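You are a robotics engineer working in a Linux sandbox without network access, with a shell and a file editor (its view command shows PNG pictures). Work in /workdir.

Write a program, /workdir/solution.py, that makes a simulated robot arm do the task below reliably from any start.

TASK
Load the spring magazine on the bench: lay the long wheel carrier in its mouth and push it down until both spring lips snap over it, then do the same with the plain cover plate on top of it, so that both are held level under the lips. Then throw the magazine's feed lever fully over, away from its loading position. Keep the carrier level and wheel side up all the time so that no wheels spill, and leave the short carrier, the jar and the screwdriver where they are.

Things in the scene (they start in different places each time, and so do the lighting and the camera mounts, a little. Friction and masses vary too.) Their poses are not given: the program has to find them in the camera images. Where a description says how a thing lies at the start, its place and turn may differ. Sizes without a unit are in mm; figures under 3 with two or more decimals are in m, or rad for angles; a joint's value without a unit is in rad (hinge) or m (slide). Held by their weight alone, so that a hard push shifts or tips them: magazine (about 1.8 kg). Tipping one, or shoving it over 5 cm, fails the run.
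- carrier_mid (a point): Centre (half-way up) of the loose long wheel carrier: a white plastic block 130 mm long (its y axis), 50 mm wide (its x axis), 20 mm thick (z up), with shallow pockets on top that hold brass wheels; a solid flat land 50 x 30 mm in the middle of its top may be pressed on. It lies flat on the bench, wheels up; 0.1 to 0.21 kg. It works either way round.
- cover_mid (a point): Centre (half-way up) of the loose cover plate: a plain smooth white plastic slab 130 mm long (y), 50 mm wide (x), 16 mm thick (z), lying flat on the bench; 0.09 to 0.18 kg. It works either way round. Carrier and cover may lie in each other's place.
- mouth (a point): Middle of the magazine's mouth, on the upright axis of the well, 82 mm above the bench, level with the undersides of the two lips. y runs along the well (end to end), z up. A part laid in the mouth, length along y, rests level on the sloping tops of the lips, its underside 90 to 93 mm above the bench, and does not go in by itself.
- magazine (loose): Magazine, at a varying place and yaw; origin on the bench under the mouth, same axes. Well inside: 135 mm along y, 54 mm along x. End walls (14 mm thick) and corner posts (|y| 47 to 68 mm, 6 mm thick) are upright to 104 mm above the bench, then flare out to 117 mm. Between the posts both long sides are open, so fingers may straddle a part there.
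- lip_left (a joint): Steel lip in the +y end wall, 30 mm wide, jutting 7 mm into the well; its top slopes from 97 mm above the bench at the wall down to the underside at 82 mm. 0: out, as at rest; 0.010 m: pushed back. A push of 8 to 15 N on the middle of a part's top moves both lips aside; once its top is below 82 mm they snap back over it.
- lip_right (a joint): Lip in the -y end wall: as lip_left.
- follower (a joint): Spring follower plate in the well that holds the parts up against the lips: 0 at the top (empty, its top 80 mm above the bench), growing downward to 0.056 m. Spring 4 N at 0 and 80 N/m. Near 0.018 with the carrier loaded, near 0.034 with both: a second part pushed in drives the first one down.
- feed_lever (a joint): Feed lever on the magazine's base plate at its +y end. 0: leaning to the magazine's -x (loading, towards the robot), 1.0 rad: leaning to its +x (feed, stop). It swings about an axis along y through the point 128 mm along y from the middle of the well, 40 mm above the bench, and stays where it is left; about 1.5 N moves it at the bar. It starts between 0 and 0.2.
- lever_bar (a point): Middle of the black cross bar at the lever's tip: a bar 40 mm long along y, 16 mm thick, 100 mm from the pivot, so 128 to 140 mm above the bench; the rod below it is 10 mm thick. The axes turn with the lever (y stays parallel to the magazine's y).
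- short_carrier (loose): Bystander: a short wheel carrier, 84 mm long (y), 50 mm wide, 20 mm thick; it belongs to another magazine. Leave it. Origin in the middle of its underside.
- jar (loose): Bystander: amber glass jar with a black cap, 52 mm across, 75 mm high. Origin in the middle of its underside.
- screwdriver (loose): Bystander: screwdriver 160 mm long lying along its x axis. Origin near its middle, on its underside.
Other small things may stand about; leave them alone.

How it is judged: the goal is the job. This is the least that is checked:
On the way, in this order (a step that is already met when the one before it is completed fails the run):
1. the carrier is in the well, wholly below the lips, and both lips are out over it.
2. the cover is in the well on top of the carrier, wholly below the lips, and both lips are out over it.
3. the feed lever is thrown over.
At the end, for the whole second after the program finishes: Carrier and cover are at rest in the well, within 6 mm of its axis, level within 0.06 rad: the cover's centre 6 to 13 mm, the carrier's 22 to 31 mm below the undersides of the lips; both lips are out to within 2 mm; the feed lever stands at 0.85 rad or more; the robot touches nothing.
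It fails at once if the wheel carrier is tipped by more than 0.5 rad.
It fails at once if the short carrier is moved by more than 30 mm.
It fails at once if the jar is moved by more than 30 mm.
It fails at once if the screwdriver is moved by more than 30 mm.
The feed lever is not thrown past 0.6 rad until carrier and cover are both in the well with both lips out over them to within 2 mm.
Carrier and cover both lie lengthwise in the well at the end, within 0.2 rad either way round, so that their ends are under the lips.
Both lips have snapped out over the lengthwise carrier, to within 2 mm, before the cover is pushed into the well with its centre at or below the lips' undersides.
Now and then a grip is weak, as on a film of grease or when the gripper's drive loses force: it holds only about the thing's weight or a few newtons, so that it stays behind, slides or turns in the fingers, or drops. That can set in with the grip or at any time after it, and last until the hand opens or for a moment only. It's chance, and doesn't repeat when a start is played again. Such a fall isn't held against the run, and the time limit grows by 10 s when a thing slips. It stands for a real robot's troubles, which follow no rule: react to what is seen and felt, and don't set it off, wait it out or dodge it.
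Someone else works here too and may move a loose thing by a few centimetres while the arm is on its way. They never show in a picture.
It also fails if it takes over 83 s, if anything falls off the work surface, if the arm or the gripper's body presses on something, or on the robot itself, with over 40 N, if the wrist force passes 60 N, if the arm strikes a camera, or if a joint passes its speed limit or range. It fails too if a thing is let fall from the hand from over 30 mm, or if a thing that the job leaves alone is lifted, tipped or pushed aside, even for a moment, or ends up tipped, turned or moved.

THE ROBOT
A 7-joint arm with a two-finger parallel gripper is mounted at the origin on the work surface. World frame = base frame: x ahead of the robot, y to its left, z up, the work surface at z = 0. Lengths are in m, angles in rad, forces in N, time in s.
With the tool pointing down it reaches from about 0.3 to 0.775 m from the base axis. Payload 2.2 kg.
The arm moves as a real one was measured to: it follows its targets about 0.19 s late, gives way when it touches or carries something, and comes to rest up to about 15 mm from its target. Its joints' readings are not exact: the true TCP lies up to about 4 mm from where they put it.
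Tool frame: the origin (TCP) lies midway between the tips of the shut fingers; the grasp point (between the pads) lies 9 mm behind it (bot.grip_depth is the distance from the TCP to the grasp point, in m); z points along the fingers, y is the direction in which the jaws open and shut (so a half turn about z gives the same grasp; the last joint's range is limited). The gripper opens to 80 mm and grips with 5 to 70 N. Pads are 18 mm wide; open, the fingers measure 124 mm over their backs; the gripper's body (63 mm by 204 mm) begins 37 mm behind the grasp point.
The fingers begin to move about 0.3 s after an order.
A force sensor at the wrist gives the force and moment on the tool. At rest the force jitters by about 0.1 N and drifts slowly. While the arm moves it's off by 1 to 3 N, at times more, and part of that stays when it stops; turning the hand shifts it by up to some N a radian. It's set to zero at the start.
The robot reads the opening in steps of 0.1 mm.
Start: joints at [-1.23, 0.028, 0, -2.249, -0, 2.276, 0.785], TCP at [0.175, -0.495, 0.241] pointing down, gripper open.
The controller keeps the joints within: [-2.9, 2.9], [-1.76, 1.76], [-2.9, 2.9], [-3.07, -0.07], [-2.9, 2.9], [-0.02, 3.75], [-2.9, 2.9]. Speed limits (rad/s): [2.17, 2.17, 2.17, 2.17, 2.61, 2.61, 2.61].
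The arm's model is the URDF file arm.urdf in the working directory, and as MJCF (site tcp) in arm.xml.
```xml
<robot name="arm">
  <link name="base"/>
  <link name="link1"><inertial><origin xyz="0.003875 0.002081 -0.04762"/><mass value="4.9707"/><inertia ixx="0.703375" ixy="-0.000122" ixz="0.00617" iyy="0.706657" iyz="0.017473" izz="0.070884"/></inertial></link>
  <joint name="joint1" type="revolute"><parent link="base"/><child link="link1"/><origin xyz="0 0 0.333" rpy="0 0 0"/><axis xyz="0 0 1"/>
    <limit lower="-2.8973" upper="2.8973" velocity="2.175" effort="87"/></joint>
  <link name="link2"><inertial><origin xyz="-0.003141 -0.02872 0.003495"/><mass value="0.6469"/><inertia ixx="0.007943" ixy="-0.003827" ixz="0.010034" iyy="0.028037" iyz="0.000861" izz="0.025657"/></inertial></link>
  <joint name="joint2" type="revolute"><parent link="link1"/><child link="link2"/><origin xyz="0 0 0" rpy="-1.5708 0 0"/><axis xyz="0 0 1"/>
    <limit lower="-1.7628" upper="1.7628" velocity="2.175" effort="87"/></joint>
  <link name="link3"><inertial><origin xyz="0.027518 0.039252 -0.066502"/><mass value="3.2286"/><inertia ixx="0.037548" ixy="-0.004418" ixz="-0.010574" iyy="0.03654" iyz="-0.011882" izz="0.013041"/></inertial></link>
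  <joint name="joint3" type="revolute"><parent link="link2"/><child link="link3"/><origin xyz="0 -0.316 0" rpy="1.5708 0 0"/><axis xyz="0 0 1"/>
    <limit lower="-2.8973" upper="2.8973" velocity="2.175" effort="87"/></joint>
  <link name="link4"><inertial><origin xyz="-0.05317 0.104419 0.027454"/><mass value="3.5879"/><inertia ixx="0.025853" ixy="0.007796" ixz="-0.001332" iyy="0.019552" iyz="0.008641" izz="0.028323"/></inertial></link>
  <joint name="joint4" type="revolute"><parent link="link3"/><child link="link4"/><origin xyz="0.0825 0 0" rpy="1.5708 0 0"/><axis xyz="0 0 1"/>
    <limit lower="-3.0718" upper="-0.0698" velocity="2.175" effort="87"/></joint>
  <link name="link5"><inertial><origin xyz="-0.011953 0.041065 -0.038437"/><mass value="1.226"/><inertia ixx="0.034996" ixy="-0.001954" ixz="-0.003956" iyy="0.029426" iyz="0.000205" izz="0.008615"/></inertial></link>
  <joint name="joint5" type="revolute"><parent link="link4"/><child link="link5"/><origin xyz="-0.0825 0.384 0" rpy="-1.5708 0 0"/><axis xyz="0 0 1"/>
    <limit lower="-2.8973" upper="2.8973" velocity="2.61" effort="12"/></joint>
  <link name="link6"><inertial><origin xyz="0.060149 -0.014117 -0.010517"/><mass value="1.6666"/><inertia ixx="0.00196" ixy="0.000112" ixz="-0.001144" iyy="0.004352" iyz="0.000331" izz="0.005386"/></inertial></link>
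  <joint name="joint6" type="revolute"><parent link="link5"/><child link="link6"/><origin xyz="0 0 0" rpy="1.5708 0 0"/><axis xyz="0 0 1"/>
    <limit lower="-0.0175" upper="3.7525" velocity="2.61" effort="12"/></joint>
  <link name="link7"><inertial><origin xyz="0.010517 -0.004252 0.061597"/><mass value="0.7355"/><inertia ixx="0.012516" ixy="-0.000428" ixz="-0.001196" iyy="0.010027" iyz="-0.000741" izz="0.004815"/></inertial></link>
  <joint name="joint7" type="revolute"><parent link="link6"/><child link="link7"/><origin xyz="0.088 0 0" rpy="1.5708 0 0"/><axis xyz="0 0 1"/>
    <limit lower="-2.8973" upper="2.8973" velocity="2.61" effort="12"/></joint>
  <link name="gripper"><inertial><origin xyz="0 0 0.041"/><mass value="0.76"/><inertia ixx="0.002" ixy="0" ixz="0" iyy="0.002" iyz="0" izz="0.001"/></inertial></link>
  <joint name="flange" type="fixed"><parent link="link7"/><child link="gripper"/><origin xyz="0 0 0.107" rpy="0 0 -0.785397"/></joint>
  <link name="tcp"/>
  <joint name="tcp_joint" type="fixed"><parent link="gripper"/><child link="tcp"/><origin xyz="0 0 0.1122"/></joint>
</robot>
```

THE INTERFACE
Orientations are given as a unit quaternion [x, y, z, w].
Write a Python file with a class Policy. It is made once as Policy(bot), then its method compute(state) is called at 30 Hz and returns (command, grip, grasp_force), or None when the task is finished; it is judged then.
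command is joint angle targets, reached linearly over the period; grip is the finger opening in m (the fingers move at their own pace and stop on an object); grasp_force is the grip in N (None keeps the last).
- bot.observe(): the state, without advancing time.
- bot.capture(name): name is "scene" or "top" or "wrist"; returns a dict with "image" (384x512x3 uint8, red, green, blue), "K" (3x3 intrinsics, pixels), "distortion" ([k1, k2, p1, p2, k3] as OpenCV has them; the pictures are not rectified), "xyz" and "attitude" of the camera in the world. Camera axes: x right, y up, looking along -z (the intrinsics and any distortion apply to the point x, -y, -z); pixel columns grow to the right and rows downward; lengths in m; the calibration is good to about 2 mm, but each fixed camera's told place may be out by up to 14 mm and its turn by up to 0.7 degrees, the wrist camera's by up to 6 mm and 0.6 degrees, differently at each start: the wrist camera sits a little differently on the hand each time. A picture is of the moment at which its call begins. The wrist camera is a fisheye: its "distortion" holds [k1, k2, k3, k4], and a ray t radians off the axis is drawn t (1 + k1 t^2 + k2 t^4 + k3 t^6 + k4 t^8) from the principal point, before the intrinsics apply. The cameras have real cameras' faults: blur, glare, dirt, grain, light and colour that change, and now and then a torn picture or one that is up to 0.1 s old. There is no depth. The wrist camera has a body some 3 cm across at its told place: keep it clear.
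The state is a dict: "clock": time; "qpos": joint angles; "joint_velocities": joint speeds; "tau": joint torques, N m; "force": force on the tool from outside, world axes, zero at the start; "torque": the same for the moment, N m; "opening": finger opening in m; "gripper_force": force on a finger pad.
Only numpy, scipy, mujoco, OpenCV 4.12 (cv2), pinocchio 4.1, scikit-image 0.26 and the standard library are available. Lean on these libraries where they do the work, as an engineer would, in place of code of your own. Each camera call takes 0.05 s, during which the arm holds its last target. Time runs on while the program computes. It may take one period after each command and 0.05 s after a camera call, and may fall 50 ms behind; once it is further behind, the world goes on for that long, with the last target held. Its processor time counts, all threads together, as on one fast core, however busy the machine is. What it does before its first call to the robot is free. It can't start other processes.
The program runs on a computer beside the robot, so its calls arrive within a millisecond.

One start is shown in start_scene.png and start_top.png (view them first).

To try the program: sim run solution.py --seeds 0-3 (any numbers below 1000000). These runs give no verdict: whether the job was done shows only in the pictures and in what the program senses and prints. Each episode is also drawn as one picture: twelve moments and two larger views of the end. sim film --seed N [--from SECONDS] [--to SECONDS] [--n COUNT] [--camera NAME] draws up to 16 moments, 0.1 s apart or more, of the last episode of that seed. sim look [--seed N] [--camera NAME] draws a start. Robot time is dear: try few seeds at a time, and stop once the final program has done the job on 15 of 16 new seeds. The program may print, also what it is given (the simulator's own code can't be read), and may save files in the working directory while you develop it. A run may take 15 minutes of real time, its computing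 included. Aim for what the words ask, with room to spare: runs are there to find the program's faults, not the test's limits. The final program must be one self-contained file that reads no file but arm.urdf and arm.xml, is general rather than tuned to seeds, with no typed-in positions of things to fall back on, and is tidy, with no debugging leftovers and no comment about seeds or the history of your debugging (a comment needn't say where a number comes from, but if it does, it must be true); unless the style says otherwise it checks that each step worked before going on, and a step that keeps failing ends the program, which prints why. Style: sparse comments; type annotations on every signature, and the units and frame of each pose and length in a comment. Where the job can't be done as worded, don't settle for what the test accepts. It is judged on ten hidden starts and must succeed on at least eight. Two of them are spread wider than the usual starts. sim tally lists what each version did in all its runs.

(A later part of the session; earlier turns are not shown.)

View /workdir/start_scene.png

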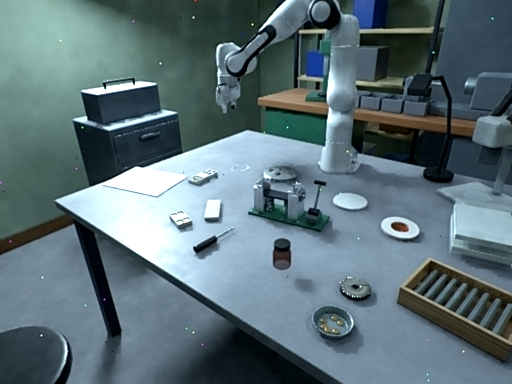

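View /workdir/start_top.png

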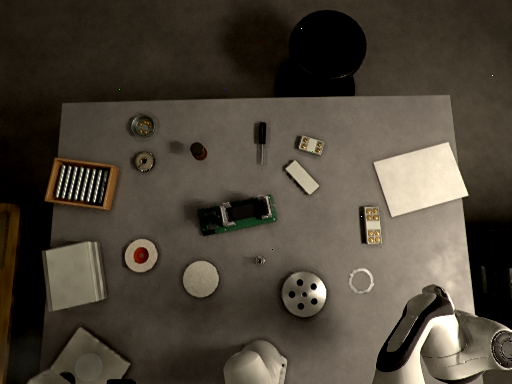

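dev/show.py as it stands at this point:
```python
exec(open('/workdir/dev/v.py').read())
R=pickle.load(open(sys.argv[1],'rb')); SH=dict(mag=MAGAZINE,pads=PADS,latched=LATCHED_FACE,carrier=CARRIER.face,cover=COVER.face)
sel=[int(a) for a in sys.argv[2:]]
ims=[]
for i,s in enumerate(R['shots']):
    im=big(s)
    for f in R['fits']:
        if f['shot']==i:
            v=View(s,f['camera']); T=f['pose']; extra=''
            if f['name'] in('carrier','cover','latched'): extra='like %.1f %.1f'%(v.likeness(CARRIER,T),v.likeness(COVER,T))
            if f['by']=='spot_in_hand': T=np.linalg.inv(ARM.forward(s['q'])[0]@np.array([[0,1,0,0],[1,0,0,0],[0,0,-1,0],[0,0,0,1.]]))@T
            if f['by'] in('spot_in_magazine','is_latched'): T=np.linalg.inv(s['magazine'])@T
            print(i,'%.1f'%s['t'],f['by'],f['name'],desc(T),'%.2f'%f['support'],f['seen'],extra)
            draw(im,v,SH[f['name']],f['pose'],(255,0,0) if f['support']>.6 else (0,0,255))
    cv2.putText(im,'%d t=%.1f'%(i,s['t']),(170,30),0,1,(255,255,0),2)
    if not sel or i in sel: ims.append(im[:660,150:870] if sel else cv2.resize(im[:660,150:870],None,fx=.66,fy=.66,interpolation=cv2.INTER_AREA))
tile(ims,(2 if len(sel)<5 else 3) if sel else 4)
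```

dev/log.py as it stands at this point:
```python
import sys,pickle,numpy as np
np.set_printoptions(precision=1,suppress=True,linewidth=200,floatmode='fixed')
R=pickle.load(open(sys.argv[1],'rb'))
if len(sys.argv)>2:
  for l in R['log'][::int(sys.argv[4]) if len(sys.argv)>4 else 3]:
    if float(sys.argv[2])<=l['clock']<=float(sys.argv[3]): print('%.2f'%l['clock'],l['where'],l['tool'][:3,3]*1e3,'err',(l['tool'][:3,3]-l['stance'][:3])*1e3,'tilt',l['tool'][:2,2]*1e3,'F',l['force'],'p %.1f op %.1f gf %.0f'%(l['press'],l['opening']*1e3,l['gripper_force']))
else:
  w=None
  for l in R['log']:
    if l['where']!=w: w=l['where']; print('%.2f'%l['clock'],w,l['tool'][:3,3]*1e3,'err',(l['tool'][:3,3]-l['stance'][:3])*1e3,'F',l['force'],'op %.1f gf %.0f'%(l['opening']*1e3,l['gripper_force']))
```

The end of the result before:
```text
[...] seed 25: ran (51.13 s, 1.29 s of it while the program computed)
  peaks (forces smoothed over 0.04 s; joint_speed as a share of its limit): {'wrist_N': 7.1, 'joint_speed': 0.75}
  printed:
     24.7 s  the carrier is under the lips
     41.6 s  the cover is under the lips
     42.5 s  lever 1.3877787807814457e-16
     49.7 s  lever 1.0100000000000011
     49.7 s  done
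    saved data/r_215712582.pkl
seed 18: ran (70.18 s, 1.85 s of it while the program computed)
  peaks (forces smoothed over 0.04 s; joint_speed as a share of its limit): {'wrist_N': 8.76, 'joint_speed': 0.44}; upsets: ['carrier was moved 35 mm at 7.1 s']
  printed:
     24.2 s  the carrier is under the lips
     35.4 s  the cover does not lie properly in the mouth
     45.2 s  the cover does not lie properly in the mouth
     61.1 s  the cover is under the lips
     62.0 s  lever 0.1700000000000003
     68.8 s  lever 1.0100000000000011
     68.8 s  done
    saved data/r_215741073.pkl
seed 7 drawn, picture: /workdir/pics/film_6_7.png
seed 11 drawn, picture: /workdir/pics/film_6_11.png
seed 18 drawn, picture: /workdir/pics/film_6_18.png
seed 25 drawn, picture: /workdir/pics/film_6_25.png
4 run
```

```bash
cd /workdir; f=data/r_215741073.pkl; python3 dev/show.py $f; python3 dev/log.py $f | grep -v look_from | sed -n '1,70p'
```

View /workdir/dev/m.png

```text
0 0.1 spot_magazine mag [531.05 160.62   0.  ] yaw -0.301 tilt 0.000 0.99 [89 58 31 28] 
2 2.6 calibrate pads [-3.06  1.59 -6.67] yaw 0.006 tilt 0.000 0.92 [ 9  9  6 19  9  8  2 19] 
2 2.6 spot_part carrier [ 581.58 -356.95   27.01] yaw 2.377 tilt 0.000 0.99 [43 43 16 16 15 14 14 14 15 14 14 14] like 3.5 0.3
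2 2.6 spot_part cover [ 491.03 -141.2    16.39] yaw 2.472 tilt 0.000 1.00 [63 63 23 23] like -0.0 13.3
3 5.6 track_magazine mag [534.55 159.36  -2.02] yaw -0.297 tilt 0.000 0.59 [51 19  0  0] 
3 5.6 track_magazine mag [532.78 153.43  -1.86] yaw -0.297 tilt 0.000 0.84 [56 22  0 22] 
4 8.0 pick carrier [ 579.92 -363.19   23.26] yaw 2.352 tilt 0.000 0.20 [ 8  0  3  0  1 15  5  4  1  2  8  0] like -1.8 0.3
4 8.0 spot_part carrier [ 613.19 -340.55   22.1 ] yaw 2.374 tilt 0.000 0.97 [43 43 16 16 15 10 13 14 15 15 14 14] like 4.1 0.2
5 9.4 pick carrier [ 613.55 -340.37   22.6 ] yaw 2.373 tilt 0.000 0.98 [43 43 16 16 15 14 10 14 15 15 14 14] like 4.5 0.2
6 10.7 pick carrier [ 613.78 -338.79   21.1 ] yaw 2.376 tilt 0.000 0.89 [43 43 16 16 15  4 14 14  9  6 14 14] like 3.4 0.2
7 15.9 spot_in_hand carrier [-0.5   1.08 16.08] yaw -0.006 tilt 0.009 0.57 [14  0  0  0  0  0  0  6  3 11 12 14] like -0.1 0.3
7 15.9 spot_in_hand carrier [-1.66  0.99 19.02] yaw -0.004 tilt 0.247 0.51 [ 6  3  0  4  0  0  0  0  8  3 12 13] like -0.2 0.3
7 15.9 spot_in_hand carrier [ 0.95  4.58 16.63] yaw -0.007 tilt 0.228 0.39 [12  1  0  9  1  0  0  0  2  0 11 11] like 0.7 0.3
7 15.9 track_magazine mag [533.2  153.38  -2.72] yaw -0.295 tilt 0.000 0.80 [18 24  0 21] 
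8 19.4 track_magazine mag [533.18 153.23  -2.31] yaw -0.294 tilt 0.000 0.86 [59 21  0 21] 
8 19.4 spot_in_magazine carrier [  0.4    0.18 115.37] yaw -0.001 tilt 0.023 0.96 [43 43 16 15 14 14 14 14 10 14 14 14] like 4.9 0.1
9 24.2 track_magazine mag [533.23 153.83  -3.15] yaw -0.295 tilt 0.000 0.85 [58 21  0 21] 
9 24.2 is_latched latched [ 0.84  0.58 86.06] yaw -0.001 tilt 0.000 0.98 [54 52] like 4.2 0.2
10 26.1 pick cover [ 491.7  -138.12   14.42] yaw 2.477 tilt 0.000 1.00 [63 63 23 23] like -0.2 12.8
11 27.4 pick cover [ 490.88 -137.44   12.74] yaw 2.478 tilt 0.000 0.97 [59 62 23 23] like -0.0 6.6
12 32.4 spot_in_hand cover [-0.03  0.37 11.39] yaw 0.014 tilt 0.009 0.94 [19 21  0 21] like -0.0 1.9
12 32.4 track_magazine mag [533.99 153.61  -3.09] yaw -0.289 tilt 0.000 0.78 [17 24  0 21] 
13 35.4 track_magazine mag [533.54 153.79  -3.02] yaw -0.293 tilt 0.000 0.85 [58 21  0 21] 
13 35.4 spot_in_magazine cover [ -0.15  10.86 117.91] yaw -0.011 tilt 0.249 0.89 [58 61 12 22] like -0.1 1.4
14 36.8 spot_part cover [522.06 121.77  16.01] yaw 2.848 tilt 0.000 0.50 [ 0 63  0 23] like -0.1 13.1
14 36.8 spot_part cover [529.39 146.51  16.  ] yaw 2.848 tilt 0.000 0.50 [ 0 63 23  0] like -0.1 16.2
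14 36.8 spot_part cover [550.4  140.24  16.  ] yaw 2.810 tilt 0.000 0.50 [63  0 23  0] like -0.0 13.8
14 36.8 spot_part cover [541.77 115.37  16.01] yaw 2.812 tilt 0.000 0.50 [63  0  0 23] like -0.0 11.2
14 36.8 spot_part cover [535.   165.24  16.  ] yaw 2.852 tilt 0.000 0.46 [ 0 56 23  0] like -0.2 2.4
14 36.8 spot_part cover [527.72 196.45  16.04] yaw 1.167 tilt 0.000 0.34 [ 1 35 23  0] like -1.1 1.4
14 36.8 spot_part cover [548.45  71.5   15.99] yaw 1.264 tilt 0.000 0.32 [33  0  0 22] like -0.5 2.0
14 36.8 spot_part cover [579.38 173.67  15.94] yaw 1.285 tilt 0.000 0.35 [ 0 38  0 23] like -0.5 1.7
15 38.2 track_magazine mag [533.47 153.67  -3.04] yaw -0.294 tilt 0.000 0.86 [58 25  0 22] 
15 38.2 spot_in_magazine cover [  0.26  11.02 112.04] yaw -0.007 tilt 0.159 0.97 [59 61 23 23] like -0.2 1.8
16 41.8 spot_in_hand cover [ -0.69 -12.48   9.19] yaw -0.006 tilt 0.153 0.82 [12 12  0 22] like -0.2 1.6
16 41.8 track_magazine mag [533.59 153.95  -3.25] yaw -0.293 tilt 0.000 0.81 [19 25  0 22] 
17 45.2 track_magazine mag [533.82 153.09  -2.27] yaw -0.289 tilt 0.000 0.86 [59 21  0 21] 
17 45.2 spot_in_magazine cover [  0.93  13.9  111.03] yaw -0.004 tilt 0.079 0.91 [57 58 19 23] like -0.2 1.9
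18 46.7 spot_part cover [531.13 148.03  16.  ] yaw 2.851 tilt 0.000 0.50 [ 0 63 23  0] like -0.1 12.5
18 46.7 spot_part cover [550.92 142.29  16.  ] yaw 2.838 tilt 0.000 0.50 [63  0 23  0] like 0.0 11.8
18 46.7 spot_part cover [522.15 117.8   16.  ] yaw 2.853 tilt 0.000 0.50 [ 0 63  0 23] like -0.1 12.7
18 46.7 spot_part cover [541.35 112.09  15.99] yaw 2.835 tilt 0.000 0.50 [63  0  0 23] like -0.0 12.2
18 46.7 spot_part cover [536.07 164.22  16.  ] yaw 2.853 tilt 0.000 0.47 [ 0 57 23  0] like -0.5 2.3
18 46.7 spot_part cover [526.44 197.27  16.  ] yaw 1.194 tilt 0.000 0.33 [ 0 34 23  0] like -0.9 1.6
18 46.7 spot_part cover [580.84 175.06  16.  ] yaw 1.280 tilt 0.000 0.34 [ 0 36  0 23] like -0.4 1.6
18 46.7 spot_part cover [560.52 173.73  16.13] yaw 2.845 tilt 0.000 0.39 [51  1 15  0] like -0.2 1.3
19 48.1 track_magazine mag [534.02 153.4   -2.93] yaw -0.288 tilt 0.000 0.86 [58 25  0 22] 
19 48.1 spot_in_magazine cover [  0.53  11.06 107.99] yaw -0.004 tilt 0.062 0.95 [59 59 23 23] like -0.0 1.5
20 52.0 spot_in_hand cover [ -0.52 -18.76  12.85] yaw 0.003 tilt 0.006 0.91 [11  7  0 23] like 0.0 1.4
20 52.0 track_magazine mag [534.25 152.83  -1.95] yaw -0.285 tilt 0.000 0.77 [17 22  0 21] 
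21 52.9 spot_in_hand cover [ -0.41 -18.14   9.15] yaw 0.005 tilt 0.082 0.96 [11 13  0 23] like -0.1 1.8
21 52.9 track_magazine mag [534.79 152.81  -1.95] yaw -0.281 tilt 0.000 0.82 [16 26  0 26] 
22 56.3 track_magazine mag [534.27 153.35  -2.88] yaw -0.286 tilt 0.000 0.85 [58 21  0 21] 
22 56.3 spot_in_magazine cover [ -0.39  -1.51 107.81] yaw -0.008 tilt 0.084 0.99 [63 63 23 22] like -0.1 7.7
23 61.1 track_magazine mag [534.46 153.36  -3.09] yaw -0.284 tilt 0.000 0.85 [57 21  0 21] 
23 61.1 is_latched latched [ 1.09  0.06 82.43] yaw 0.002 tilt 0.004 0.99 [54 53] like -0.1 3.1
24 62.0 track_magazine mag [534.78 152.88  -2.03] yaw -0.284 tilt 0.000 0.80 [39 29  0 26] 
25 68.8 track_magazine mag [535.14 153.35  -2.57] yaw -0.291 tilt 0.000 0.96 [57 24  0 31] 
0.00 survey_bench/move [ 175.2 -493.9  240.2] err [-0.0 -0.0 -0.0] F [0.0 0.0 0.0] op 80.5 gf 0
2.38 survey_bench/settle/wait [ 449.0 -152.2  358.7] err [-1.0 -2.2 -1.3] F [ 0.7 -0.5  0.3] op 80.0 gf 0
7.97 load/pick/move [ 582.4 -355.4  164.8] err [ 0.8  1.6 -0.2] F [ 0.4 -0.5 -0.1] op 68.0 gf 0
10.68 load/pick/descend [ 613.5 -340.3   53.4] err [-0.1  0.1  3.4] F [ 0.5 -0.6  0.2] op 68.0 gf 0
12.03 load/pick/wait [ 614.4 -339.1    6.9] err [ 0.6 -0.3  1.8] F [ 0.5 -0.6  0.3] op 68.0 gf 0
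12.53 load/pick [ 613.7 -338.8    5.2] err [-0.1  0.0  0.1] F [ 0.5 -0.6 -0.1] op 52.3 gf 0
12.57 load/pick/carry [ 613.7 -338.8    5.2] err [-0.1  0.0  0.0] F [ 1.3 -1.2 -0.8] op 49.7 gf 40
13.70 load/lay/carry [ 613.3 -338.5  157.5] err [-0.5  0.3 -7.5] F [ 0.0 -0.7 -1.2] op 49.7 gf 40
17.55 load/lay/wait [533.0 152.3 108.2] err [0.0 0.0 0.0] F [-1.8  2.6  4.5] op 49.7 gf 40
19.38 load/push/move [531.5 153.2 162.4] err [-1.7 -0.1  0.2] F [ 0.7 -0.6 -0.1] op 68.0 gf 0
20.10 load/push/settle/wait [534.7 153.2 123.3] err [ 1.0 -0.2 -1.7] F [ 1.0 -0.4 -1.3] op 45.6 gf 0
20.30 load/push/settle [535.9 153.6 125.8] err [2.3 0.2 0.8] F [ 1.0 -0.5  0.1] op 25.7 gf 0
20.90 load/push [534.7 153.2 124.9] err [ 1.1 -0.2  1.1] F [ 0.2 -0.2  0.0] op 0.5 gf 0
22.57 load/push/wait [532.7 153.3  69.6] err [-0.9 -0.1 -0.1] F [0.0 0.7 3.8] op 0.5 gf 2
22.77 load/push [532.7 153.3  69.1] err [-0.9 -0.1 -0.7] F [-0.7  0.3  4.2] op 0.5 gf 2
27.40 load/pick/descend [ 491.8 -139.1   52.6] err [ 0.1 -1.0  2.6] F [ 0.3 -0.3  0.0] op 68.0 gf 0
28.88 load/pick/wait [ 491.4 -137.6    2.8] err [ 0.5 -0.1  1.8] F [ 0.4 -0.6  0.1] op 68.0 gf 0
29.38 load/pick [ 490.6 -137.3    1.5] err [-0.3  0.1  0.5] F [ 0.8 -0.8  0.2] op 52.3 gf 0
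29.42 load/pick/carry [ 490.6 -137.3    1.5] err [-0.3  0.1  0.5] F [ 1.1 -0.9 -0.2] op 49.7 gf 40
30.58 load/lay/carry [ 490.5 -137.5  158.9] err [-0.4 -0.1 -6.1] F [ 0.5 -1.0 -1.1] op 49.7 gf 40
33.83 load/lay/wait [533.9 152.9 105.7] err [0.0 0.0 0.0] F [-2.0 -1.7  3.8] op 49.7 gf 40
35.30 load/withdraw/move [532.3 152.7 161.1] err [-1.7 -1.0 -0.9] F [ 1.0 -0.6  0.5] op 68.0 gf 0
38.15 load/pick/move [534.5 153.8 164.0] err [ 0.9 -0.1  2.0] F [ 0.5 -0.4 -0.0] op 68.0 gf 0
38.63 load/pick/descend [536.7 163.6 164.8] err [-0.7 -2.6 -0.2] F [ 0.4 -1.1 -0.9] op 68.0 gf 0
39.97 load/pick/wait [537.4 166.7  98.9] err [-0.1  0.6  1.8] F [ 0.6 -1.0 -0.0] op 68.0 gf 0
40.47 load/pick [537.2 166.3  98.2] err [-0.3  0.2  1.1] F [ 0.7 -0.9 -0.1] op 52.3 gf 0
40.50 load/pick/carry [537.1 166.2  98.1] err [-0.3  0.1  0.8] F [ 0.3 -0.5  1.8] op 49.7 gf 40
41.23 load/lay/carry [538.1 166.4 164.1] err [ 0.7  0.4 -0.9] F [ 0.8 -0.6 -0.8] op 49.7 gf 40
43.48 load/lay/wait [536.7 163.3 106.9] err [0.0 0.0 0.0] F [-0.4 -0.3  4.7] op 49.7 gf 40
45.15 load/withdraw/move [531.2 153.2 162.1] err [-2.4 -0.8  0.3] F [ 0.8 -0.7  0.1] op 68.0 gf 0
48.07 load/pick/move [534.5 153.6 164.6] err [0.6 0.4 1.8] F [ 0.7 -0.8  0.3] op 68.0 gf 0
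48.62 load/pick/descend [538.7 171.9 164.5] err [-1.2  0.0 -0.5] F [ 0.5  0.5 -0.2] op 68.0 gf 0
50.02 load/pick/wait [539.7 172.0  96.0] err [-0.2  0.1  1.7] F [ 0.5 -0.7 -0.1] op 68.0 gf 0
50.52 load/pick [539.4 172.2  95.3] err [-0.6  0.3  1.1] F [ 1.1 -0.6 -0.0] op 52.3 gf 0
50.55 load/pick/carry [539.4 172.1  95.2] err [-0.6  0.2  0.9] F [0.6 0.1 1.2] op 49.7 gf 40
51.32 load/lay/carry [541.5 172.6 164.6] err [ 1.6  0.8 -0.4] F [ 0.4 -1.2 -0.0] op 49.7 gf 40
54.78 load/lay/wait [539.2 168.0 106.1] err [0.0 0.0 0.0] F [-0.1 -0.4  3.0] op 49.7 gf 40
56.28 load/push/move [532.4 152.6 162.0] err [-2.4 -0.3 -0.9] F [ 0.1 -0.5 -0.4] op 68.0 gf 0
57.00 load/push/settle/wait [534.5 151.6 124.0] err [ 0.5  0.1 -1.0] F [ 0.9 -0.6 -1.7] op 45.6 gf 0
57.20 load/push/settle [535.2 151.8 125.2] err [1.2 0.4 0.2] F [ 0.5 -0.8  0.7] op 25.7 gf 0
57.80 load/push [535.1 151.9 125.2] err [1.1 0.4 1.3] F [ 0.5 -0.9  0.1] op 0.5 gf 0
59.47 load/push/wait [532.8 151.6  69.2] err [-1.2  0.1  0.0] F [-1.5  0.5  3.9] op 0.5 gf 2
59.67 load/push [532.9 151.6  68.3] err [-1.1  0.2 -0.9] F [-2.1 -0.3  4.5] op 0.5 gf 2
61.95 throw_lever/sweep_lever/move [543.3 181.6 176.1] err [ 0.4 -0.6 -0.8] F [ 0.5 -0.8  0.2] op 44.0 gf 0
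63.03 throw_lever/sweep_lever/settle/wait [540.6 281.1 164.9] err [ 1.1 -3.7 -0.1] F [ 0.5 -0.1 -0.2] op 44.0 gf 0
63.23 throw_lever/sweep_lever/descend [540.4 281.9 165.0] err [ 0.9 -2.9  0.0] F [ 0.8 -0.7 -0.0] op 44.0 gf 0
64.03 throw_lever/sweep_lever/move [539.9 285.0 120.2] err [0.3 0.2 0.9] F [ 0.1 -0.7  0.1] op 44.0 gf 0
64.37 throw_lever/sweep_lever [548.9 283.1 121.1] err [-2.1  1.6  1.8] F [ 1.1 -0.8  0.6] op 44.0 gf 0
66.60 throw_lever/sweep_lever/move [628.0 259.0 120.0] err [ 0.1 -0.0  0.0] F [-4.3 -2.2  4.4] op 44.0 gf 3
68.73  [543.0 181.9 176.8] err [-0.2  0.3 -1.2] F [ 0.5 -0.6  0.1] op 44.0 gf 0
```

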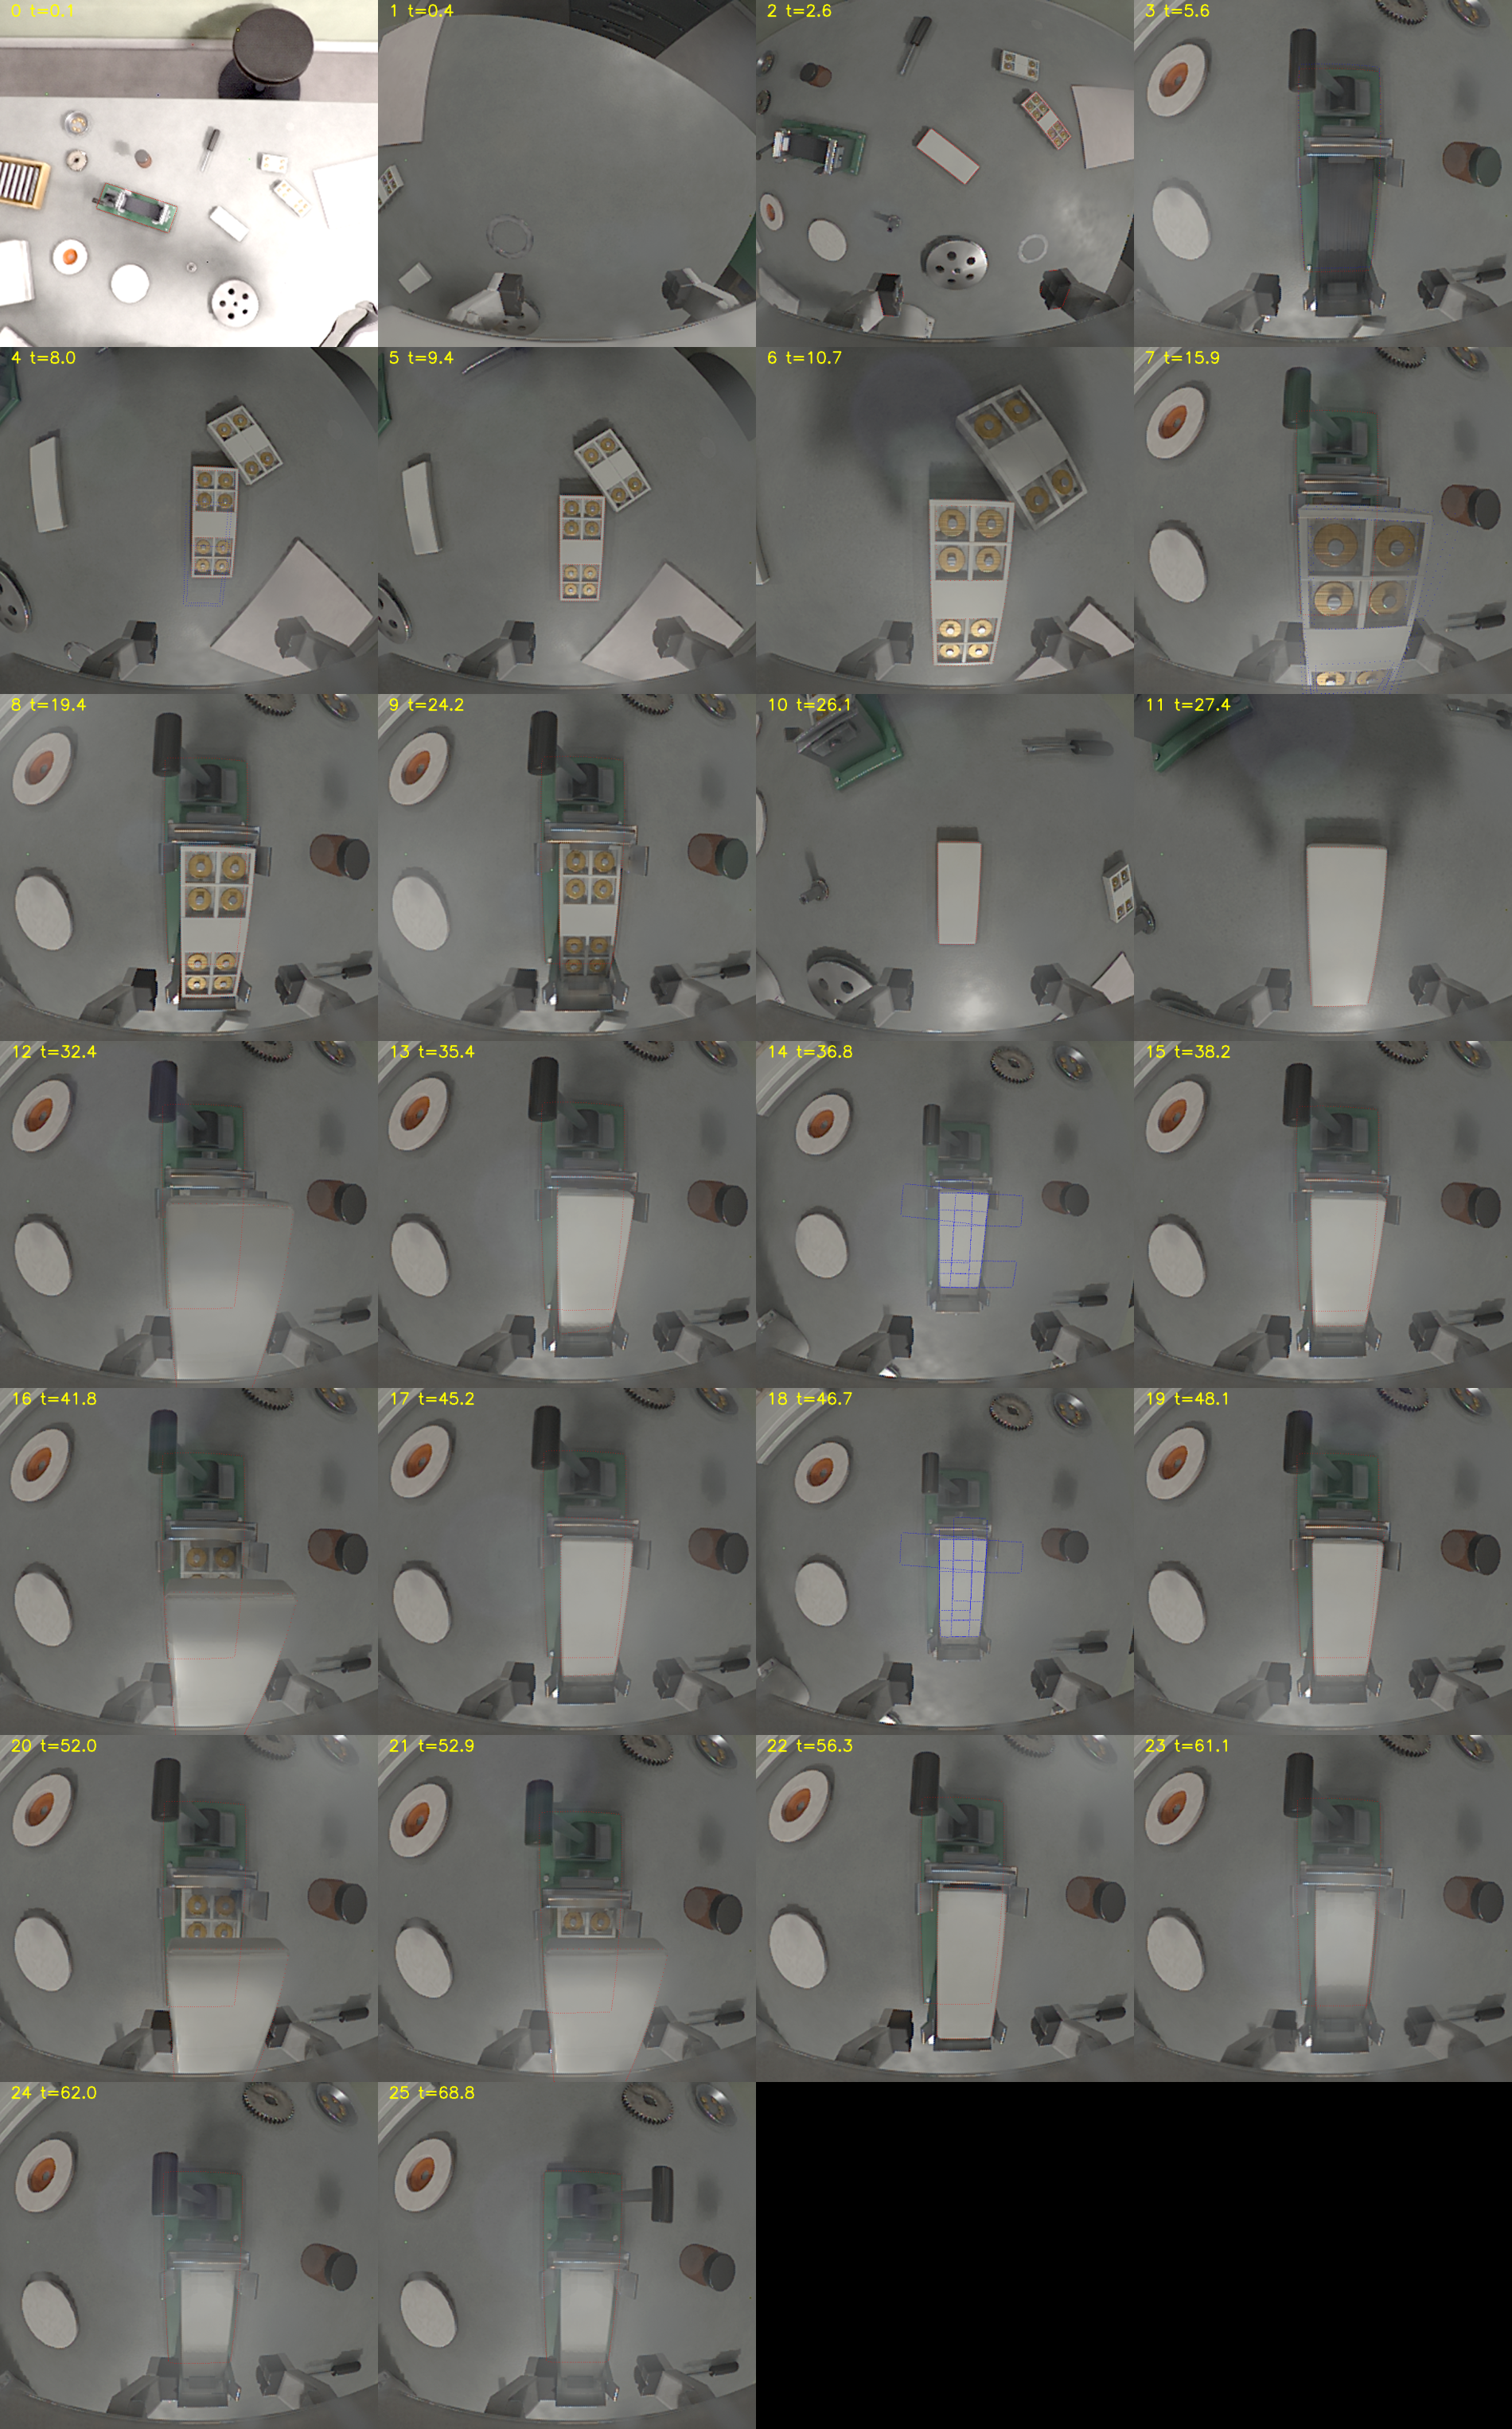

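```bash
cd /workdir; f=data/r_215741073.pkl; python3 dev/show.py $f 7 12 13 15 19 22 >/dev/null; python3 dev/log.py $f 16.6 18.4 2| cut -d' ' -f1,3-; echo; python3 dev/log.py $f 32.9 34.8 2| cut -d' ' -f1,3-; echo; python3 dev/log.py $f 42.6 44.2 2| cut -d' ' -f1,3-
```

View /workdir/dev/m.png

```text
16.62 [533.5 151.5 130.4] err [ 0.0 -0.9  0.4] tilt [1.1 1.2] F [ 0.4 -1.4 -2.9] p 0.0 op 49.7 gf 40
16.68 [533.8 151.5 128.4] err [ 0.4 -0.8 -1.6] tilt [2.1 2.3] F [ 0.6 -0.5 -2.5] p 0.0 op 49.7 gf 40
16.75 [534.1 151.6 129.1] err [ 0.7 -0.7 -0.9] tilt [3.2 3.1] F [ 0.5 -1.0 -2.0] p 0.0 op 49.7 gf 40
16.82 [534.4 151.7 129.9] err [ 1.0 -0.6 -0.1] tilt [4.6 4.1] F [ 0.6 -0.8 -1.7] p 0.0 op 49.7 gf 40
16.88 [534.5 151.8 130.3] err [ 1.1 -0.5  0.3] tilt [5.0 5.0] F [ 0.9 -0.7 -1.0] p 0.0 op 49.7 gf 40
16.95 [534.5 151.9 130.3] err [ 1.1 -0.4  0.4] tilt [4.8 5.8] F [ 0.5 -0.5 -1.5] p 0.0 op 49.7 gf 40
17.02 [534.5 152.0 130.3] err [ 1.1 -0.3  0.7] tilt [4.6 6.5] F [ 0.5 -0.5 -1.5] p 0.0 op 49.7 gf 40
17.08 [534.4 152.1 130.3] err [ 1.0 -0.3  1.9] tilt [4.5 6.9] F [ 0.7 -0.8 -1.6] p 0.0 op 49.7 gf 40
17.15 [534.4 152.2 130.2] err [ 1.0 -0.1  4.1] tilt [4.2 7.2] F [ 0.7 -0.3 -1.2] p 0.0 op 49.7 gf 40
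17.22 [534.0 152.3 129.4] err [ 0.6 -0.0  6.6] tilt [2.7 7.3] F [ 0.5 -0.6 -1.1] p 0.0 op 49.7 gf 40
17.28 [533.5 152.4 127.3] err [0.1 0.1 8.7] tilt [0.8 7.5] F [ 0.7 -1.0 -0.9] p 0.0 op 49.7 gf 40
17.35 [533.2 152.5 123.9] err [-0.2  0.1 10.0] tilt [0.1 7.8] F [ 0.9 -1.1 -1.1] p 0.0 op 49.7 gf 40
17.42 [533.0 152.5 119.2] err [-0.4  0.1 10.4] tilt [0.3 8.2] F [ 1.3 -0.6 -1.1] p 0.0 op 49.7 gf 40
17.48 [533.1 152.4 113.8] err [-0.3  0.1  9.7] tilt [0.5 8.3] F [ 1.3 -0.8 -2.8] p 0.0 op 49.7 gf 40
17.55 [533.0 152.3 108.2] err [0.0 0.0 0.0] tilt [0.2 8.2] F [-1.8  2.6  4.5] p 0.0 op 49.7 gf 40
17.62 [533.2 153.0 105.2] err [ 0.2  0.7 -3.0] tilt [1.9 8.8] F [-0.5  1.0 -1.3] p 0.0 op 49.7 gf 40
17.68 [532.5 153.3 103.8] err [-0.5  1.0 -4.4] tilt [-0.3  8.5] F [ 0.1 -0.5 -2.7] p 0.0 op 49.7 gf 40
17.75 [532.9 153.3 104.6] err [-0.1  1.0 -3.7] tilt [1.2 8.8] F [-1.8  0.4 -1.6] p 0.0 op 49.7 gf 40
17.82 [533.4 153.4 105.8] err [ 0.4  1.1 -2.4] tilt [3.3 9.7] F [-2.0  0.7 -2.0] p 0.0 op 49.7 gf 40
17.88 [534.0 153.5 107.2] err [ 0.9  1.2 -1.0] tilt [ 5.7 10.4] F [ 1.3 -0.0 -0.2] p 0.0 op 51.0 gf 0
17.95 [534.9 153.3 109.3] err [1.9 1.0 1.0] tilt [ 9.3 11.2] F [ 0.8 -0.5 -0.0] p 0.0 op 55.9 gf 0
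18.02 [535.8 152.9 111.2] err [2.8 0.6 3.0] tilt [12.8 11.8] F [ 0.8 -0.8 -0.1] p 0.0 op 62.2 gf 0
18.08 [536.4 152.6 112.4] err [3.3 0.3 4.2] tilt [14.9 12.1] F [ 1.0 -0.5  0.7] p 0.0 op 66.6 gf 0
18.15 [536.2 152.5 112.4] err [3.2 0.2 4.1] tilt [14.2 11.9] F [ 0.9 -0.1  0.7] p 0.0 op 67.7 gf 0
18.22 [535.3 152.3 111.8] err [ 2.3 -0.1  2.2] tilt [11.3 11.1] F [ 0.3 -0.8  1.1] p 0.0 op 68.0 gf 0
18.28 [534.0 151.9 111.1] err [ 0.9 -0.5 -2.7] tilt [6.5 9.8] F [ 0.2 -1.5 -0.3] p 0.0 op 68.0 gf 0
18.35 [532.5 151.6 111.8] err [-0.6 -1.0 -9.1] tilt [-0.3  8.0] F [ 0.7 -0.6 -1.0] p 0.0 op 68.0 gf 0

32.90 [533.1 153.2 137.0] err [-0.8  0.0  6.5] tilt [-6.6 -3.2] F [ 0.5 -0.8 -2.1] p 0.0 op 49.7 gf 40
32.97 [533.2 153.2 131.0] err [-0.6  0.1  1.0] tilt [-6.9 -4.1] F [ 1.6 -0.6 -3.1] p 0.0 op 49.7 gf 40
33.03 [533.4 153.2 128.7] err [-0.4  0.0 -1.3] tilt [-6.2 -5.1] F [ 0.5 -1.1 -2.3] p 0.0 op 49.7 gf 40
33.10 [533.8 153.2 129.2] err [-0.1  0.1 -0.8] tilt [-4.9 -5.2] F [ 0.7 -0.4 -1.3] p 0.0 op 49.7 gf 40
33.17 [534.1 153.3 130.0] err [ 0.2  0.1 -0.0] tilt [-3.5 -5.1] F [ 0.5 -0.3 -1.3] p 0.0 op 49.7 gf 40
33.23 [534.2 153.3 130.2] err [0.4 0.1 0.4] tilt [-2.8 -5.5] F [ 0.5 -0.4 -1.2] p 0.0 op 49.7 gf 40
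33.30 [534.3 153.2 130.2] err [0.4 0.0 1.1] tilt [-2.7 -6.1] F [ 0.8 -0.8 -1.0] p 0.0 op 49.7 gf 40
33.37 [534.3 153.1 130.2] err [ 0.4 -0.0  2.8] tilt [-2.5 -6.8] F [ 0.7 -1.0 -1.4] p 0.0 op 49.7 gf 40
33.43 [534.2 153.0 129.9] err [ 0.3 -0.1  5.3] tilt [-2.8 -7.5] F [ 0.3 -0.8 -0.8] p 0.0 op 49.7 gf 40
33.50 [534.1 153.0 128.6] err [ 0.2 -0.2  7.7] tilt [-3.5 -8.0] F [ 0.6 -0.3 -0.9] p 0.0 op 49.7 gf 40
33.57 [534.1 152.9 126.0] err [ 0.2 -0.2  9.6] tilt [-3.7 -8.4] F [ 0.9 -0.3 -1.6] p 0.0 op 49.7 gf 40
33.63 [534.2 153.0 122.0] err [ 0.3 -0.2 10.5] tilt [-3.5 -8.6] F [ 0.4 -0.0 -1.3] p 0.0 op 49.7 gf 40
33.70 [534.3 153.0 116.9] err [ 0.4 -0.2 10.3] tilt [-3.5 -8.9] F [ 1.9 -0.2 -1.7] p 0.0 op 49.7 gf 40
33.77 [534.2 152.9 111.2] err [ 0.3 -0.2  9.1] tilt [-3.8 -9.3] F [ 0.7 -0.8 -1.2] p 0.0 op 49.7 gf 40
33.83 [533.9 152.9 105.7] err [0.0 0.0 0.0] tilt [-4.6 -9.7] F [-2.0 -1.7  3.8] p 0.0 op 49.7 gf 40
33.90 [534.1 153.1 103.2] err [ 0.1  0.1 -2.4] tilt [-3.6 -9.3] F [-5.6 -1.5  7.8] p 0.0 op 49.7 gf 40
33.97 [534.3 153.4 104.0] err [ 0.3  0.5 -1.7] tilt [-2.3 -8.8] F [-3.4 -0.4  1.5] p 0.0 op 49.7 gf 40
34.03 [534.3 153.6 104.8] err [ 0.4  0.6 -0.9] tilt [-1.1 -8.3] F [-1.8 -1.0 -1.3] p 0.0 op 49.7 gf 40
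34.10 [534.3 153.6 104.8] err [ 0.4  0.6 -0.8] tilt [-1.0 -8.3] F [-1.8 -0.8 -0.9] p 0.0 op 49.7 gf 40
34.17 [534.4 153.6 104.9] err [ 0.4  0.7 -0.8] tilt [-1.0 -8.3] F [ 1.3 -0.6  0.1] p 0.0 op 51.0 gf 0
34.23 [534.6 153.7 105.5] err [ 0.7  0.7 -0.2] tilt [ 0.1 -8.0] F [ 1.1 -0.6 -0.2] p 0.0 op 55.9 gf 0
34.30 [535.0 153.7 106.4] err [1.1 0.8 0.7] tilt [ 1.7 -7.5] F [ 0.6 -0.8 -0.0] p 0.0 op 62.2 gf 0
34.37 [535.3 153.8 107.1] err [1.4 0.9 1.5] tilt [ 3.0 -7.1] F [ 0.3 -0.7  0.4] p 0.0 op 66.6 gf 0
34.43 [535.4 153.9 107.5] err [1.5 1.0 1.8] tilt [ 3.6 -7.0] F [ 0.6 -1.0  0.4] p 0.0 op 67.6 gf 0
34.50 [535.4 153.9 107.5] err [1.5 0.9 0.4] tilt [ 3.6 -7.0] F [ 0.6 -1.0  0.1] p 0.0 op 68.0 gf 0
34.57 [535.3 153.8 107.6] err [ 1.4  0.9 -3.9] tilt [ 3.2 -7.1] F [ 0.7 -0.6 -0.6] p 0.0 op 68.0 gf 0
34.63 [534.6 153.6 109.2] err [ 0.7  0.5 -9.6] tilt [-0.1 -8.1] F [ 0.6 -0.6 -1.3] p 0.0 op 68.0 gf 0
34.70 [534.4 153.5 114.4] err [  0.4   0.3 -14.2] tilt [-1.3 -8.6] F [ 0.4 -0.8 -2.4] p 0.0 op 68.0 gf 0
34.77 [534.6 153.5 123.0] err [  0.7   0.2 -16.1] tilt [ 0.2 -8.4] F [ 0.1 -1.3  0.1] p 0.0 op 68.0 gf 0

42.65 [538.1 165.2 129.7] err [ 0.8  1.0 -0.3] tilt [ -42.2 -140.3] F [ 0.8 -0.8 -1.1] p 0.0 op 49.7 gf 40
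42.72 [538.3 164.7 129.7] err [ 1.0  0.4 -0.3] tilt [ -41.7 -141.3] F [ 0.2 -0.4 -1.2] p 0.0 op 49.7 gf 40
42.78 [538.4 164.3 129.7] err [ 1.1  0.1 -0.3] tilt [ -41.2 -142.5] F [ 0.6 -0.5 -1.4] p 0.0 op 49.7 gf 40
42.85 [538.5 164.2 129.7] err [ 1.2 -0.0 -0.3] tilt [ -40.8 -143.3] F [ 0.5 -0.6 -1.4] p 0.0 op 49.7 gf 40
42.92 [538.5 164.1 129.7] err [ 1.2 -0.1  0.1] tilt [ -40.5 -143.9] F [ 0.5 -0.6 -1.4] p 0.0 op 49.7 gf 40
42.98 [538.6 164.1 129.7] err [ 1.2 -0.1  1.3] tilt [ -40.4 -144.2] F [ 0.5 -0.5 -1.4] p 0.0 op 49.7 gf 40
43.05 [538.5 164.0 129.7] err [ 1.2 -0.2  3.5] tilt [ -40.3 -144.8] F [ 0.4 -0.4 -0.9] p 0.0 op 49.7 gf 40
43.12 [538.1 163.8 129.0] err [ 0.7 -0.4  6.1] tilt [ -41.2 -146.1] F [ 0.2 -0.3 -1.0] p 0.0 op 49.7 gf 40
43.18 [537.1 163.5 127.2] err [-0.2 -0.8  8.4] tilt [ -44.1 -148.2] F [ 0.8 -0.3 -0.8] p 0.0 op 49.7 gf 40
43.25 [536.2 163.2 124.1] err [-1.2 -1.1 10.0] tilt [ -47.4 -149.9] F [ 0.3 -0.8 -0.6] p 0.0 op 49.7 gf 40
43.32 [535.8 163.1 120.0] err [-1.5 -1.1 10.8] tilt [ -48.3 -149.8] F [ 1.1 -0.8 -0.7] p 0.0 op 49.7 gf 40
43.38 [536.1 163.2 114.9] err [-1.2 -1.0 10.5] tilt [ -47.4 -148.7] F [ 0.5 -1.3 -0.0] p 0.0 op 49.7 gf 40
43.45 [536.5 163.3 109.5] err [-0.8 -1.0  9.1] tilt [ -46.1 -147.4] F [ 0.7 -1.6 -1.0] p 0.0 op 49.7 gf 40
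43.52 [536.7 163.5 104.9] err [-0.0  0.2 -2.0] tilt [ -45.1 -146.9] F [-1.1 -0.4 -0.8] p 0.0 op 49.7 gf 40
43.58 [536.2 163.8 101.1] err [-0.5  0.5 -5.7] tilt [ -46.6 -146.9] F [ 0.9  0.3 -3.5] p 0.0 op 49.7 gf 40
43.65 [535.9 163.7 100.6] err [-0.7  0.4 -6.3] tilt [ -47.6 -147.2] F [ 1.0 -0.6 -2.1] p 0.0 op 49.7 gf 40
43.72 [536.7 163.9 102.5] err [ 0.0  0.7 -4.3] tilt [ -44.3 -146.1] F [-1.8 -0.1 -2.3] p 0.0 op 49.7 gf 40
43.78 [537.6 164.3 105.2] err [ 0.9  1.1 -1.7] tilt [ -40.1 -144.7] F [-1.5 -0.6 -2.1] p 0.0 op 49.7 gf 40
43.85 [538.7 164.7 108.1] err [2.0 1.4 1.2] tilt [ -35.3 -143.1] F [ 0.1 -1.3  0.1] p 0.0 op 53.1 gf 0
43.92 [539.8 165.0 110.9] err [3.1 1.7 4.1] tilt [ -30.7 -141.6] F [ 0.6 -0.7  0.3] p 0.0 op 59.0 gf 0
43.98 [540.1 165.0 112.6] err [3.4 1.7 5.7] tilt [ -29.3 -141.4] F [ 0.7 -0.8  0.4] p 0.0 op 65.1 gf 0
44.05 [539.6 164.7 112.7] err [2.9 1.5 5.8] tilt [ -31.3 -142.4] F [ 1.4 -0.6 -0.1] p 0.0 op 67.3 gf 0
44.12 [538.3 164.2 111.8] err [1.7 1.0 4.4] tilt [ -34.9 -143.9] F [ 0.8 -0.8  0.8] p 0.0 op 67.8 gf 0
44.18 [536.8 163.7 110.6] err [0.3 0.9 0.5] tilt [ -38.1 -145.0] F [0.1 0.2 0.3] p 0.0 op 68.0 gf 0
```

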